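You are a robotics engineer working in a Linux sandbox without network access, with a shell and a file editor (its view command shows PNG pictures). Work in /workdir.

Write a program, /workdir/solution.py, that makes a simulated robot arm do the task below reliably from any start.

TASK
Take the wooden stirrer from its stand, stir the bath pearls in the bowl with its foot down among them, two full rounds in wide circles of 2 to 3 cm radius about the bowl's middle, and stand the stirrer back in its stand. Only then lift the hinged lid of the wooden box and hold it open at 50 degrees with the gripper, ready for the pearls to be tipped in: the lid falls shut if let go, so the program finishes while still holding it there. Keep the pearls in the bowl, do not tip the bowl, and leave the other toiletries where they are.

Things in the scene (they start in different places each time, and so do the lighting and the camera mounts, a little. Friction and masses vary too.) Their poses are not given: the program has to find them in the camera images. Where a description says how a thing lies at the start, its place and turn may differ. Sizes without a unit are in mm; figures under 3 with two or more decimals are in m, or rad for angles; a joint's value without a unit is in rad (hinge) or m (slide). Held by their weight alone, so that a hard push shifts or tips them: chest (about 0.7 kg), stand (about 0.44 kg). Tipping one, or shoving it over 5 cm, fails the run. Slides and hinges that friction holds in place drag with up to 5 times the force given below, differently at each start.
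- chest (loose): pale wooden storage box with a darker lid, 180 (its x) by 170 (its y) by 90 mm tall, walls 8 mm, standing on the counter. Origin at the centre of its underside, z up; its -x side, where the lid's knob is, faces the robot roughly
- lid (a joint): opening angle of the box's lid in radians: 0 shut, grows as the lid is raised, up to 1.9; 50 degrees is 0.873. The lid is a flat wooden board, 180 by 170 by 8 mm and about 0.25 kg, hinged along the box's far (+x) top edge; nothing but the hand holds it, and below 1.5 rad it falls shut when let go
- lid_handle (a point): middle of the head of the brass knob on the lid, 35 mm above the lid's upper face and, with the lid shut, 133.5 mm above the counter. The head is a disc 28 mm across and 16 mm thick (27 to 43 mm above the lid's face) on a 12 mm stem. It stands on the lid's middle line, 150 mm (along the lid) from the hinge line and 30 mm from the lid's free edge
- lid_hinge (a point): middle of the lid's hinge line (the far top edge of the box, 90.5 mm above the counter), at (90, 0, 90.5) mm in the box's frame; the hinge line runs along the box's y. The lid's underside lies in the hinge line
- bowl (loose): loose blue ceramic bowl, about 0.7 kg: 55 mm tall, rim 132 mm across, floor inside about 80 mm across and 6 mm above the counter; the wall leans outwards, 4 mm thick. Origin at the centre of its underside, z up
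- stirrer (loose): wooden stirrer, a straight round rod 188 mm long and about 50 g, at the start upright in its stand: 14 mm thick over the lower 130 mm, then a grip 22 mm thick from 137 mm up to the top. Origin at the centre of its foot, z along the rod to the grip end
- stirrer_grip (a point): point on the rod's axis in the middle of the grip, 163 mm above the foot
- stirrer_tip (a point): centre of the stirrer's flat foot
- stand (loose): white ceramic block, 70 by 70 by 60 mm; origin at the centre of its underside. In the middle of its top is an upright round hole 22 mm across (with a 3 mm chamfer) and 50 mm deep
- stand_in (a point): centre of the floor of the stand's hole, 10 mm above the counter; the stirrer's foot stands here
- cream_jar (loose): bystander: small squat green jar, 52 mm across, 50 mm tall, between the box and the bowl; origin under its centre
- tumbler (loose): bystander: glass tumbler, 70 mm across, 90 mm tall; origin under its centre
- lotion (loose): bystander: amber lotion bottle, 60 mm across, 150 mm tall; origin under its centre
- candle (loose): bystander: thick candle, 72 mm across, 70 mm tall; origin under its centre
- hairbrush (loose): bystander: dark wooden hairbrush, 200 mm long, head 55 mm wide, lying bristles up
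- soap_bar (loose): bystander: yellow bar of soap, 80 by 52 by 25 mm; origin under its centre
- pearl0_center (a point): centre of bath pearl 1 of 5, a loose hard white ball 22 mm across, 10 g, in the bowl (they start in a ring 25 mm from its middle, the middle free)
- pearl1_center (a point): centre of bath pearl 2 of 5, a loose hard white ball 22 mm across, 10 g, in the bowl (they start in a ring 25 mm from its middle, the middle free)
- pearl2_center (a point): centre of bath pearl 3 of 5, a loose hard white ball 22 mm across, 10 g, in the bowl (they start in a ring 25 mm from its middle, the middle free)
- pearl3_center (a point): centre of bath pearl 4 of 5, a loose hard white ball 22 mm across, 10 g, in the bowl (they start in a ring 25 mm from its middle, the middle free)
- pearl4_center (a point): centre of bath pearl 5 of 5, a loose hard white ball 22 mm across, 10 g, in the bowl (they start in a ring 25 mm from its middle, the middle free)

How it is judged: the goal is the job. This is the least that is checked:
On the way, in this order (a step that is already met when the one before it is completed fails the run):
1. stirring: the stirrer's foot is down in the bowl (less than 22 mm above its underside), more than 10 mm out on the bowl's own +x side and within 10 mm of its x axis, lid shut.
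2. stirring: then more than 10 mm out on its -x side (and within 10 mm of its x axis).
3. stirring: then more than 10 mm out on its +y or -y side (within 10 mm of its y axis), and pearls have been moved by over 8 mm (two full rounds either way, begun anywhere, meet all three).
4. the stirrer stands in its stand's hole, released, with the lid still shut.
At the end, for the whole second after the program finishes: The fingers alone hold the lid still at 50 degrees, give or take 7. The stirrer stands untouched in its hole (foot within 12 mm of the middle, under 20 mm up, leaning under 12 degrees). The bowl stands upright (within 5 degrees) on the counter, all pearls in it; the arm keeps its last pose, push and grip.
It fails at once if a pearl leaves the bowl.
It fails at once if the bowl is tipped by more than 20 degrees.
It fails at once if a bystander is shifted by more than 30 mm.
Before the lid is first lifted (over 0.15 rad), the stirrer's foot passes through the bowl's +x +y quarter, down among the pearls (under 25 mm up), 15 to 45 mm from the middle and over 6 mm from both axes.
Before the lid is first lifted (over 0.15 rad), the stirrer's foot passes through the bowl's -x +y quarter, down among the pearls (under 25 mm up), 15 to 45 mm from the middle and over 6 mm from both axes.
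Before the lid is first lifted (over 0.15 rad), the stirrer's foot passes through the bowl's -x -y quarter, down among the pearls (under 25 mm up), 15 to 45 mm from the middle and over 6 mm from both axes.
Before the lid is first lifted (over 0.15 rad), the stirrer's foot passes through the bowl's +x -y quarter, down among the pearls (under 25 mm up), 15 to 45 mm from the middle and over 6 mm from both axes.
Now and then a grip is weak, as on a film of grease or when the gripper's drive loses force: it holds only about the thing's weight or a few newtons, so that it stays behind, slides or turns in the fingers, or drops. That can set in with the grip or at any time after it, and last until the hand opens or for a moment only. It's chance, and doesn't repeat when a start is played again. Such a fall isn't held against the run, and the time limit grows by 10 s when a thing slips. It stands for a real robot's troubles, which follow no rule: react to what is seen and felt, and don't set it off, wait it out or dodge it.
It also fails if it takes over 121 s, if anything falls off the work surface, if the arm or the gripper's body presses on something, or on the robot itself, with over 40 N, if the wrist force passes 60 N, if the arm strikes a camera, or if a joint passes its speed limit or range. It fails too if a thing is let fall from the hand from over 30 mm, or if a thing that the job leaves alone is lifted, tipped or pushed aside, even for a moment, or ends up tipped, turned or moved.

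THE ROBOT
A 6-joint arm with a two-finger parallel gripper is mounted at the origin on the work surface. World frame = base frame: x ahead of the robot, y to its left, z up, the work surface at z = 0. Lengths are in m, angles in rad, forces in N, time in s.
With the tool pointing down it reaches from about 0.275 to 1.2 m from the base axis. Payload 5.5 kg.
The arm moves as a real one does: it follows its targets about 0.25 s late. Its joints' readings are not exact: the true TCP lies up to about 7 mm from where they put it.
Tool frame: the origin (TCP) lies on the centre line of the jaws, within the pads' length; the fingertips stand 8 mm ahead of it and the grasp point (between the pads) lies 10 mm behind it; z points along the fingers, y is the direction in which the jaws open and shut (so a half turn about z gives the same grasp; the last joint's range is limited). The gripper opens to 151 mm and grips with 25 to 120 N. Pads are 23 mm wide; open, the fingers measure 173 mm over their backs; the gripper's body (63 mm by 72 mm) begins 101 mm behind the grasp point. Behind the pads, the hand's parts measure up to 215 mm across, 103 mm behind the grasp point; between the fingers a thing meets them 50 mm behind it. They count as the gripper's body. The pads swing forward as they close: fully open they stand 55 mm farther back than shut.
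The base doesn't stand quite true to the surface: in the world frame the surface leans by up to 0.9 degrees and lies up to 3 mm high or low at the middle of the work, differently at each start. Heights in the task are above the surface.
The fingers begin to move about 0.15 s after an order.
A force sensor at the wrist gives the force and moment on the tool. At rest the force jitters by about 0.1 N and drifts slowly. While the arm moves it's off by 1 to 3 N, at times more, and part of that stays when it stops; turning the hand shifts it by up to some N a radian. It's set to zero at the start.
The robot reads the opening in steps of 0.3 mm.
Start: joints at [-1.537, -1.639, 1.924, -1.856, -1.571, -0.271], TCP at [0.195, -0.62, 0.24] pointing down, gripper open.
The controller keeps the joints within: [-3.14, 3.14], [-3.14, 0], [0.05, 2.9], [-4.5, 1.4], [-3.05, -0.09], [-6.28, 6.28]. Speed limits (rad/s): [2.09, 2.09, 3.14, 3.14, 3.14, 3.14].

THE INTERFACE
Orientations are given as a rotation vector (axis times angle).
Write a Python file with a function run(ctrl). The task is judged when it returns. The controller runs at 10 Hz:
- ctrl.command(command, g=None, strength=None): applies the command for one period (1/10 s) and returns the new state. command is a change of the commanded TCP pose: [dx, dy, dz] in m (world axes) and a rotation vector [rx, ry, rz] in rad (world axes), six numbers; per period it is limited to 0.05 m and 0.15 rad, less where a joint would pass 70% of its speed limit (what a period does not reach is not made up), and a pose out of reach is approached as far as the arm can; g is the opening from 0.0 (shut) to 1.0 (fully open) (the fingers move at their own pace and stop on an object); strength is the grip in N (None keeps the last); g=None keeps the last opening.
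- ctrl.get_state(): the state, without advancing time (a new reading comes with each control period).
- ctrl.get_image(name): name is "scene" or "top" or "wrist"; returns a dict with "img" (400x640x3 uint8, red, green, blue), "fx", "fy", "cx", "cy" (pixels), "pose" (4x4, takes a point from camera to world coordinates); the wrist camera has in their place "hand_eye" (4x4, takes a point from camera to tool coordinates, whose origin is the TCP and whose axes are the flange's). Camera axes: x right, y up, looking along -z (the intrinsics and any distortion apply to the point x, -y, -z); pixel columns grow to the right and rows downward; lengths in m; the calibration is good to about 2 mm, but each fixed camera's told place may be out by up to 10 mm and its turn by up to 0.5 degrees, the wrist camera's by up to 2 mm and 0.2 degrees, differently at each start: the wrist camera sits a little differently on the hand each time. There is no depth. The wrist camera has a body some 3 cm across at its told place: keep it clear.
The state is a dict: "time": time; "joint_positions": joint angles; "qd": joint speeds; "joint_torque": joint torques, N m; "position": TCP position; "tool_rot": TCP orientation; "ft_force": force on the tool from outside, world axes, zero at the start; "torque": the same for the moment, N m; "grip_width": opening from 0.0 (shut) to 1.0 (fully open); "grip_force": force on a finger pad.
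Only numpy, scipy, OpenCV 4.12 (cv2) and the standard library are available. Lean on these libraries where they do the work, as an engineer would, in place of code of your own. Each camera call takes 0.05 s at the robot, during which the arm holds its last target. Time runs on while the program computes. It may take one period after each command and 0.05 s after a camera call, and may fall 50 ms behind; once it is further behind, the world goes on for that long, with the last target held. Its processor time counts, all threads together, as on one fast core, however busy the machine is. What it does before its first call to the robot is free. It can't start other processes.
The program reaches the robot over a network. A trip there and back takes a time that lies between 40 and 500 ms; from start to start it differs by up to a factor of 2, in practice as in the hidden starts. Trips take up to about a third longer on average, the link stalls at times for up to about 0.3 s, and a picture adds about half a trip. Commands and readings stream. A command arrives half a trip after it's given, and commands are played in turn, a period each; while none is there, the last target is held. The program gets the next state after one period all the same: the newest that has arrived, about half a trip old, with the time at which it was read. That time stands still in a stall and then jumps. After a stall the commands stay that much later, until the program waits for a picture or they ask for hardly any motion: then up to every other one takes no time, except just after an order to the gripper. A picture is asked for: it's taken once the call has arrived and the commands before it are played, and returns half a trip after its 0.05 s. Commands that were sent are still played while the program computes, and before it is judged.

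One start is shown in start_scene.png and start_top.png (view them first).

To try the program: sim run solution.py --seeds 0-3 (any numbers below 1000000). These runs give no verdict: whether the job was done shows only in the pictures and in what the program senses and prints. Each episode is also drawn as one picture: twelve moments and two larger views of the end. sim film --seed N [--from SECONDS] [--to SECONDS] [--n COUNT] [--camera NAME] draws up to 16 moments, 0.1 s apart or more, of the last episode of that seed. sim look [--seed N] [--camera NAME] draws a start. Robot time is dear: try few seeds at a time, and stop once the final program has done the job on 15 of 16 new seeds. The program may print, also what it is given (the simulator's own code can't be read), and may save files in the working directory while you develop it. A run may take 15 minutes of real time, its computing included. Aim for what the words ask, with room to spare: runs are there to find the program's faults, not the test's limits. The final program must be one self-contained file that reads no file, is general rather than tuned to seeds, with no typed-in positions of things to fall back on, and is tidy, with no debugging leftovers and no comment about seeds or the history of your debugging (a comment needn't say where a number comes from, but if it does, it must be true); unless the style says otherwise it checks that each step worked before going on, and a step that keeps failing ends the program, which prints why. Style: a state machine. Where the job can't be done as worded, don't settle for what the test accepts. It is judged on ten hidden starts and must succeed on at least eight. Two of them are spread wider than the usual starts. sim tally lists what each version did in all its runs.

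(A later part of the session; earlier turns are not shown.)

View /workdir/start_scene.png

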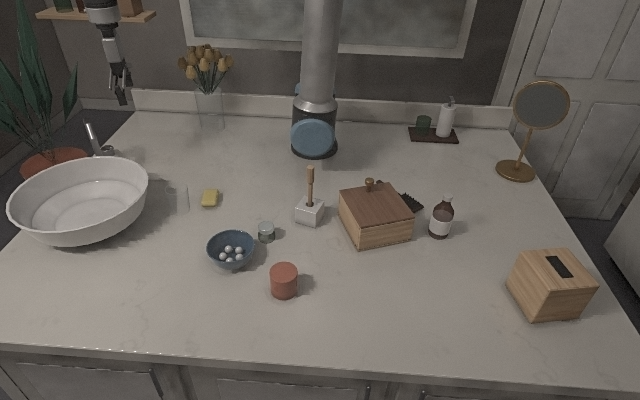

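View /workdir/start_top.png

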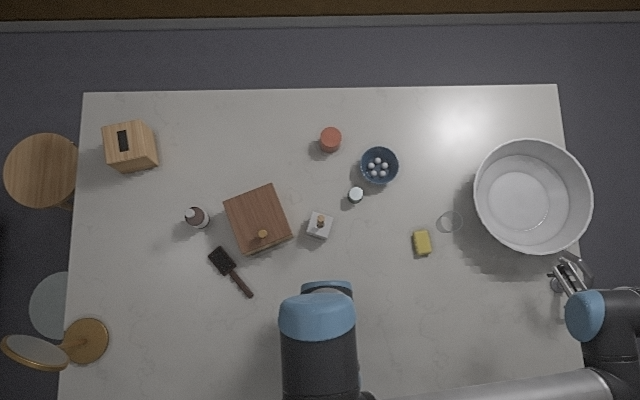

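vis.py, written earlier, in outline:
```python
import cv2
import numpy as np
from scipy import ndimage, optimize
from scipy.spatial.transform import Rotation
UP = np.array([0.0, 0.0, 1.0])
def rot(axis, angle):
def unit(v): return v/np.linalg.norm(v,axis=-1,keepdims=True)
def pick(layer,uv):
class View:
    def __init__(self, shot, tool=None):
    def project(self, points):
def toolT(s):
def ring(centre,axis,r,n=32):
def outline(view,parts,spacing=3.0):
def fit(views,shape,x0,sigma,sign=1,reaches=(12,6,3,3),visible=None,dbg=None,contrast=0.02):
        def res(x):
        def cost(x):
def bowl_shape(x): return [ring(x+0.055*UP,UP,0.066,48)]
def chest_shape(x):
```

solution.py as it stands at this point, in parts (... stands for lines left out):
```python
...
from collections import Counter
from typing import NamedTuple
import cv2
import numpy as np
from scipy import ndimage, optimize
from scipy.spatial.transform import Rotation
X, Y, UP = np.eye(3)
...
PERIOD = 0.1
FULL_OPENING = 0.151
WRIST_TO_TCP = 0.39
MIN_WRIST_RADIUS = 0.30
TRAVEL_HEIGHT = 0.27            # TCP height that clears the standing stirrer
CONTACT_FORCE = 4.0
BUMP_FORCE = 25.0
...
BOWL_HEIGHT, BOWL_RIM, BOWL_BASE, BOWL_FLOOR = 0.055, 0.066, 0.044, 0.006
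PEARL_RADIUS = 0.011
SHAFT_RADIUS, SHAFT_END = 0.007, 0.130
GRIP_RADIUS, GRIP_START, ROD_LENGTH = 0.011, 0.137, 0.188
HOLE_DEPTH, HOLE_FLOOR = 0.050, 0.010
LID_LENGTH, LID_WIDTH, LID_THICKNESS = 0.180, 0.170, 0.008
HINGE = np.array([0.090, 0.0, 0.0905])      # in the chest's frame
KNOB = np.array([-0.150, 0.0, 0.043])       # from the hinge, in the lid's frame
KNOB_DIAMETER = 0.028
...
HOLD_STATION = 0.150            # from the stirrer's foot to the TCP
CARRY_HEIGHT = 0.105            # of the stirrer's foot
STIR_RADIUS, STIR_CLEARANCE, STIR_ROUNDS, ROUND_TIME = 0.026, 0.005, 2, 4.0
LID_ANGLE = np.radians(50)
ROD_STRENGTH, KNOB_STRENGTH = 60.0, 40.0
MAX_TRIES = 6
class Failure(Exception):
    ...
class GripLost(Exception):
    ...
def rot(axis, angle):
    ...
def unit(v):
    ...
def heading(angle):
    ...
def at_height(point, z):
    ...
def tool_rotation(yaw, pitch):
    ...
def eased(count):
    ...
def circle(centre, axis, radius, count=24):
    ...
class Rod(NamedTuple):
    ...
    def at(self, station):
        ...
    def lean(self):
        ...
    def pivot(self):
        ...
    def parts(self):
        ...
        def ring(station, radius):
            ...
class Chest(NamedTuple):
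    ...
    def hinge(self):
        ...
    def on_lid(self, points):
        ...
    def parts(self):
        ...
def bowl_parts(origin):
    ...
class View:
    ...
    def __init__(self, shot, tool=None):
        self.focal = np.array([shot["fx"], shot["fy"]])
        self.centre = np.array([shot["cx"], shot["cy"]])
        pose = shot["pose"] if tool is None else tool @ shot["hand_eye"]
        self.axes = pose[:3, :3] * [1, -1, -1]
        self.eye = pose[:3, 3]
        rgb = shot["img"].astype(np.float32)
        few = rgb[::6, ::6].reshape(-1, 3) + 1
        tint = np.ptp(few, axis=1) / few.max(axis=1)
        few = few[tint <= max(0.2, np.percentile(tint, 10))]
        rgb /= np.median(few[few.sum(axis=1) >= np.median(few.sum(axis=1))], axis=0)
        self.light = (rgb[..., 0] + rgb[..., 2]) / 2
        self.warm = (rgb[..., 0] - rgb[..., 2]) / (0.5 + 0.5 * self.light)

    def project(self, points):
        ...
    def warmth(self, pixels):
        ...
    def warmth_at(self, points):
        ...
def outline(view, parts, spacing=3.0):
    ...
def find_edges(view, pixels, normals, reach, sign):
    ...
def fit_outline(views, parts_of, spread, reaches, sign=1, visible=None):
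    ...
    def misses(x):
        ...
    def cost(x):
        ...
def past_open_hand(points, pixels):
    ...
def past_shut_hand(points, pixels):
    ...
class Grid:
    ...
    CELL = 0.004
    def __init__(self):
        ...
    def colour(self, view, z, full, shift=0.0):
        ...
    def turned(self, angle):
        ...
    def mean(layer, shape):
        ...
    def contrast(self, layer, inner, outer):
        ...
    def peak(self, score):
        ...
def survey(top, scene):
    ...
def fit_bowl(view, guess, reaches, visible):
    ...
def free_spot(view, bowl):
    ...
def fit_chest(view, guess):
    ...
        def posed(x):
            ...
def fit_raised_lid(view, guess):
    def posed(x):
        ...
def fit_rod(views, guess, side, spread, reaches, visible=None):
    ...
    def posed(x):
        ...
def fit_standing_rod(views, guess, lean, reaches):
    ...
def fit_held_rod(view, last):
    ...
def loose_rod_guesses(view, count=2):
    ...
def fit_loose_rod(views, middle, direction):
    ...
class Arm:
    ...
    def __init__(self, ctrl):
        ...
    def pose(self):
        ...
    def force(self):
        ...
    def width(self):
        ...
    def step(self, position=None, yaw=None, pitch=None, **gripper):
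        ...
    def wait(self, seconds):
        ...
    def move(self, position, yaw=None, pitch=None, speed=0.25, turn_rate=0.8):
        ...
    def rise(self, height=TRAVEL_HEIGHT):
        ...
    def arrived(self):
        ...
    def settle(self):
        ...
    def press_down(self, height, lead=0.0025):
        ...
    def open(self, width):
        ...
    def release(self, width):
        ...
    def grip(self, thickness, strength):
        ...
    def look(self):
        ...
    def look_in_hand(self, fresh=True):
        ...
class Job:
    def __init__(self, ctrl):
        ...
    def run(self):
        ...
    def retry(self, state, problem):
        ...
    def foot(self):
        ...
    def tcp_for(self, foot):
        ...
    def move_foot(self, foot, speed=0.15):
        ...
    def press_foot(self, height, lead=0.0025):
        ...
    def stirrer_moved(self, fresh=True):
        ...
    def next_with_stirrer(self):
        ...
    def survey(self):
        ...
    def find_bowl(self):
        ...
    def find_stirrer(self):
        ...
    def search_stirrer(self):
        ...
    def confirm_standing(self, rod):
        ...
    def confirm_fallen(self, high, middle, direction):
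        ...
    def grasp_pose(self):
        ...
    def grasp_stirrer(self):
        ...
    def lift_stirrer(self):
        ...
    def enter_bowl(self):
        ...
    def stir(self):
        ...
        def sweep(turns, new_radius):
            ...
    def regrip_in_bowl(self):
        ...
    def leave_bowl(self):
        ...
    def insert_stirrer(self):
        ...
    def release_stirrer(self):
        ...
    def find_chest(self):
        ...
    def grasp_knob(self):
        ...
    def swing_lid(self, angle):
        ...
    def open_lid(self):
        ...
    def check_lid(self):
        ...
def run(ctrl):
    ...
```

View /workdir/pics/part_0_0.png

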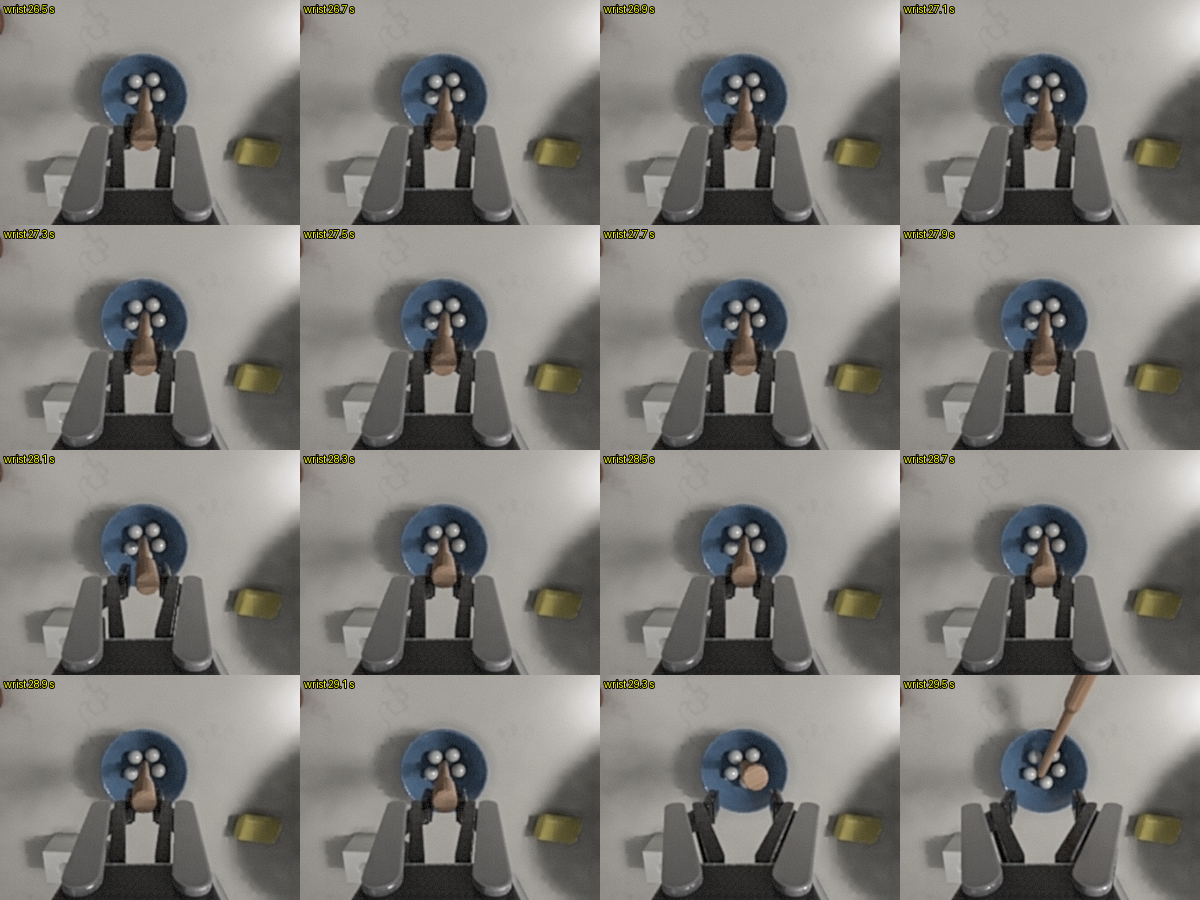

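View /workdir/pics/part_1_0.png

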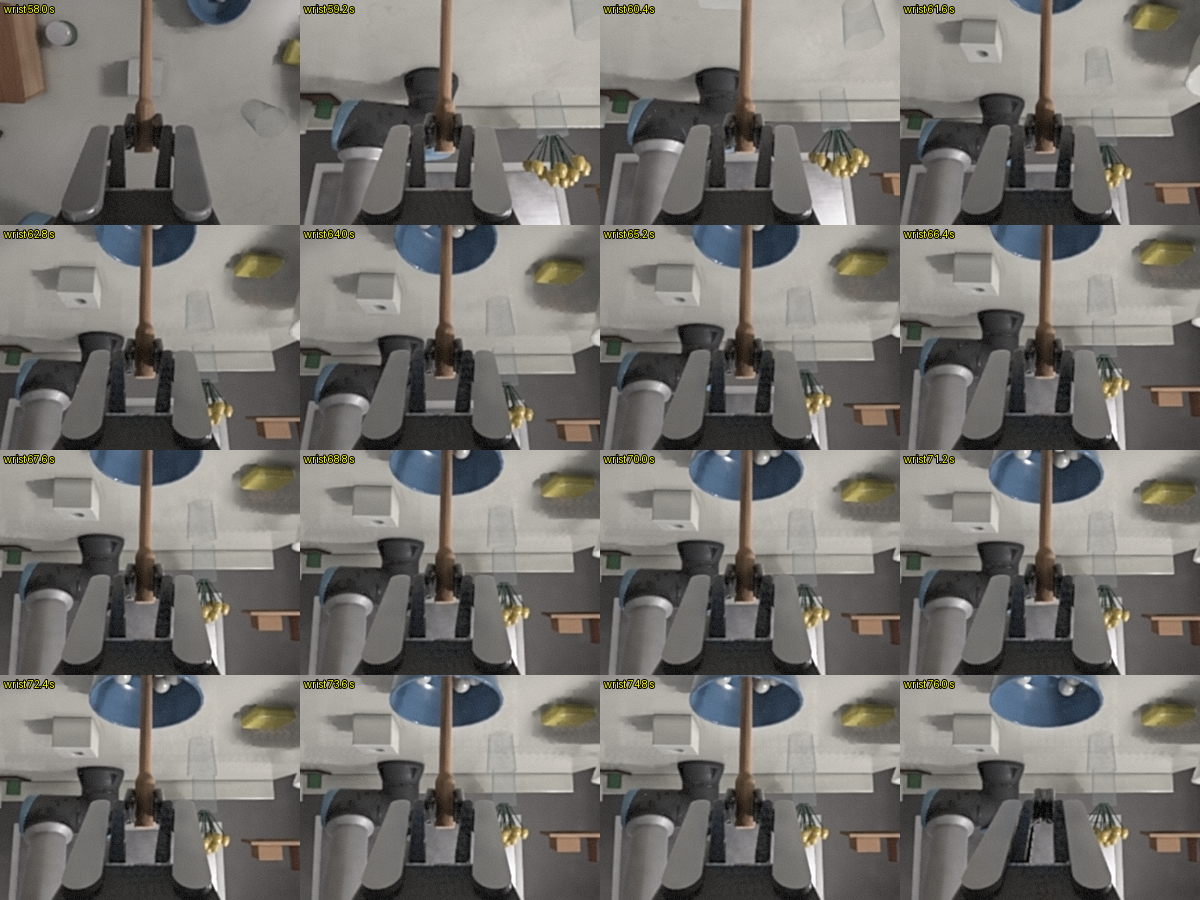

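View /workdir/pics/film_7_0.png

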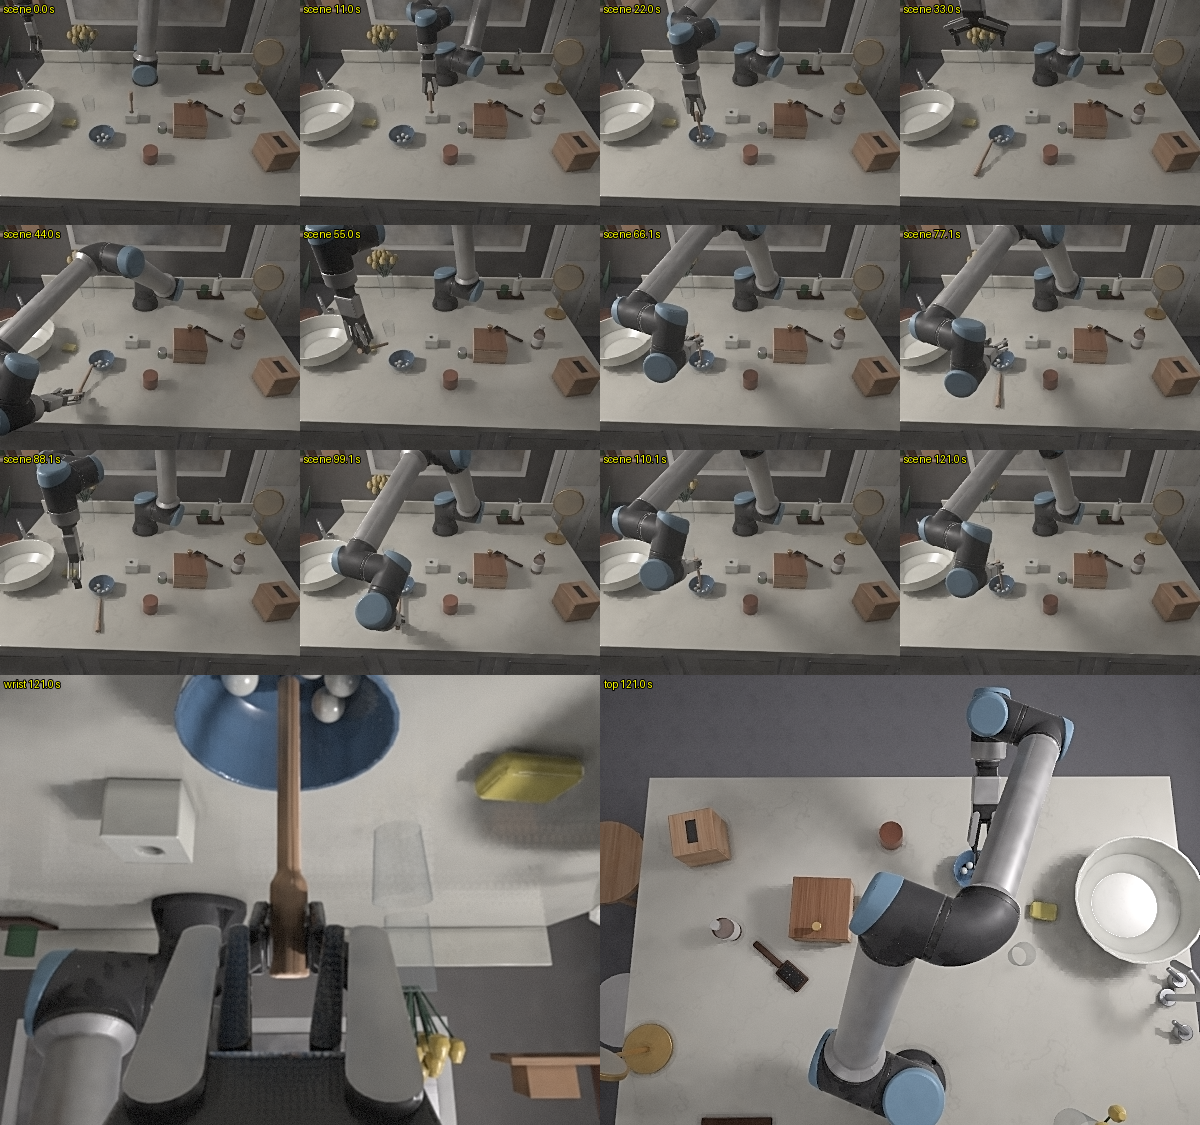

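```bash
cd /workdir; sed -i 's|self.warm = (rgb\[..., 0\] - rgb\[..., 2\]) / (0.5 + 0.5 \* self.light)|self.warm = (rgb[..., 0] - rgb[..., 2]) / (0.5 + 0.5 * cv2.blur(self.light, (31, 31)))|' solution.py
cat > t3.py <<'E'
from solution import *
from vis import toolT
import pickle,glob,time
np.set_printoptions(precision=1,suppress=True)
for f in sorted(glob.glob('data/[ab]*')):
    D=pickle.load(open(f,'rb')); V=lambda k:View(D[k],toolT(D[k]['state']))
    b,c,r=survey(View(D['top']),View(D['scene'])); print(f)
    for k in 'bowl0','bowl1':
        if k in D: x,q=fit_bowl(V(k),b,(30,20,10,4,3),past_open_hand); print(k,x*1e3,q)
    for k in 'over','stirred':
        if k in D: y,q=fit_bowl(V(k),x,(12,6,3),past_shut_hand); print(k,y*1e3,q)
    ch,q=fit_chest(V('lid0'),c); print('chest',ch.origin*1e3,q)
    r1,q=fit_standing_rod([V('rod1')],r,0.002,(40,30,20,10,4)); print('one',r1.foot*1e3,q)
    r2,q=fit_standing_rod([V('rod1'),V('rod2')],r1._replace(foot=at_height(r1.foot,x[2]+.01)),0.015,(12,6,3,3)); print('two',r2.foot*1e3,r2.at(.05)*1e3,r2.at(.188)*1e3,q)
    if 'open' in D:
        T=toolT(D['grip']['state']); h=Rod(T[:3,:3].T@(r2.foot-T[:3,3]),T[:3,:3].T@r2.axis); print('pred',h.foot*1e3,h.at(.15)*1e3,np.degrees(h.pivot()))
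        for k in 'lift up over in2 stir30 stir60 stir90 above'.split():
            r,q=fit_held_rod(View(D[k],np.eye(4)),h); print(k,r.foot*1e3,r.at(.15)*1e3,'%.1f %.2f'%(np.degrees(r.pivot()),q))
        for k,a in ('kgrip',1e-6),('open',.873):
            l,q=fit_raised_lid(V(k),ch._replace(angle=a)); T=toolT(D[k]['state']); print((l.origin-ch.origin)*1e3,np.degrees(l.angle),q,T[:3,:3].T@(l.on_lid(KNOB)-T[:3,3])*1e3)
E
python3 t3.py
```

```text
data/a444_191.pkl
bowl0 [ 621.5 -195.7    2.6] 1.0
bowl1 [ 621.6 -196.2    3.3] 1.0
chest [500.6 265.    8. ] 1.0
one [448.2 -59.3   6.9] 1.0
two [448.6 -56.4  13.8] [448.8 -56.6  63.8] [449.6 -57.3 201.8] 1.0
data/a488_172.pkl
bowl0 [649.6 158.8  -0.2] 1.0
bowl1 [650.2 158.5   0.3] 1.0
chest [ 569.  -188.9    2.1] 0.9781420765027322
one [495.1  94.    6. ] 0.95
two [494.6  94.6  11.6] [495.   94.9  61.6] [496.2  95.9 199.6] 0.9240506329113924
data/b440_200.pkl
bowl0 [571.9 207.5  -0.5] 1.0
over [571.6 207.3  -0.6] 1.0
stirred [573.3 216.7   2.4] 1.0
chest [ 571.6 -229.4   -0.8] 1.0
one [440.7 -10.9   4.5] 0.9487179487179487
two [442.1  -9.1   8.1] [442.   -9.2  58.1] [441.8  -9.5 196.1] 0.975609756097561
pred [  0.6  -0.5 148.4] [ 0.4 -0.1 -1.6] 0.08926494255752518
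lift [  2.3   0.2 149.1] [ 0.2  0.3 -0.8] 0.8 0.91
up [  2.7   0.4 149.4] [ 0.2  0.3 -0.6] 1.0 0.89
over [  3.3   0.3 149.3] [ 0.3  0.3 -0.7] 1.1 0.89
in2 [  3.    0.3 139.8] [  0.    0.3 -10.2] 1.2 0.92
stir30 [  2.6  -0.7 139.5] [  0.1   0.3 -10.5] 0.9 0.87
stir60 [  3.9   1.1 139.6] [  0.1   0.4 -10.3] 1.5 0.90
stir90 [  2.2   0.5 139.5] [  0.1   0.3 -10.5] 0.8 0.93
above [  2.9   0.4 139.9] [ -0.1   0.4 -10.1] 1.1 0.96
[ 0.3 -0.4  3.9] -1.3259051190392919 0.9621621621621622 [-0.9  0.5 -8.8]
[ 6.4 -0.3  4.1] 47.22058020592167 0.8864864864864865 [-0.5  0.6 -8.9]
data/b504_187.pkl
bowl0 [ 666.8 -196.    -1. ] 1.0
over [ 666.6 -196.3   -1.4] 1.0
stirred [ 677.8 -193.6    0.1] 1.0
chest [500.1 183.8   2.9] 1.0
one [488.   -1.7   3.7] 1.0
two [489.7   0.6   8.5] [489.7   0.5  58.5] [489.9   0.  196.5] 1.0
pred [ -0.3  -0.7 148.9] [-0.  -0.2 -1. ] -0.1048176583121642
lift [  1.1  -0.6 149.8] [-0.3  0.4 -0.2] 0.5 0.95
up [  1.   -0.4 149.9] [-0.3  0.5 -0.1] 0.5 0.98
over [  1.5  -0.4 149.6] [-0.1  0.5 -0.4] 0.6 0.93
in2 [  1.3  -0.3 149.3] [ 0.   0.6 -0.7] 0.5 0.95
stir30 [  2.1  -0.6 149.2] [ 0.1  0.5 -0.7] 0.7 0.79
stir60 [  2.6   0.2 149.8] [-0.1  0.5 -0.1] 1.0 0.94
stir90 [  0.3  -0.  149.1] [ 0.   0.5 -0.9] 0.1 0.92
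above [  1.2  -0.4 149.9] [-0.3  0.5 -0.1] 0.6 0.99
[ 1.1 -0.3  2.1] -0.5305315812934158 0.967391304347826 [ 0.4  0.2 -9.1]
[ 5.8 -1.4  2.3] 48.15900556041753 0.9675675675675676 [  1.1   0.  -10. ]
```

```bash
cd /workdir; sim film --seed 1 --from 25.6 --to 30.1 --n 16 --camera wrist; python3 - <<'E'
from solution import *
from vis import toolT
import pickle
np.set_printoptions(precision=1,suppress=True)
R=pickle.load(open('data/r_386_a.pkl','rb')); b=R['bowl']
for st,n,im,s in R['shots']:
    if st in('enter_bowl','stir','leave_bowl'): x,q=fit_bowl(View(im,toolT(s)),b,(20,12,6,3),past_shut_hand); print(st,(x-b)*1e3,q)
for f in 'b440_200','b504_187':
  D=pickle.load(open(f'data/{f}.pkl','rb')); b=np.r_[D['c']['bowl'],0]
  for k in 'in2 stir30 stir60 stir90 stir120 stirred'.split():
    b,q=fit_bowl(View(D[k],toolT(D[k]['state'])),b,(20,12,6,3),past_shut_hand); print(k,b*1e3,q)
E
```

View /workdir/pics/part_2_1.png

```text
picture: /workdir/pics/part_2_1.png
enter_bowl [2.2 0.9 1.6] 1.0
enter_bowl [-0.1 -0.1  1.6] 1.0
enter_bowl [ 0.4 -0.1  2. ] 1.0
stir [ -4.2 -15.4   2.9] 1.0
stir [  6.9 -14.4   2.6] 1.0
leave_bowl [10.  -9.5  3.3] 1.0
in2 [571.9 207.1   2.3] 1.0
stir30 [572.8 205.7   2. ] 1.0
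stir60 [573.8 211.9   2.1] 1.0
stir90 [574.5 221.6   2.2] 1.0
stir120 [577.1 213.3   2.4] 1.0
stirred [573.3 216.7   2.4] 1.0
in2 [ 666.6 -196.     0.2] 1.0
stir30 [ 666.7 -196.9   -0. ] 1.0
stir60 [ 667.9 -190.2   -0.1] 1.0
stir90 [ 672.7 -196.     0. ] 1.0
stir120 [ 682.  -197.6   -0.2] 1.0
stirred [ 677.8 -193.6    0.1] 1.0
```

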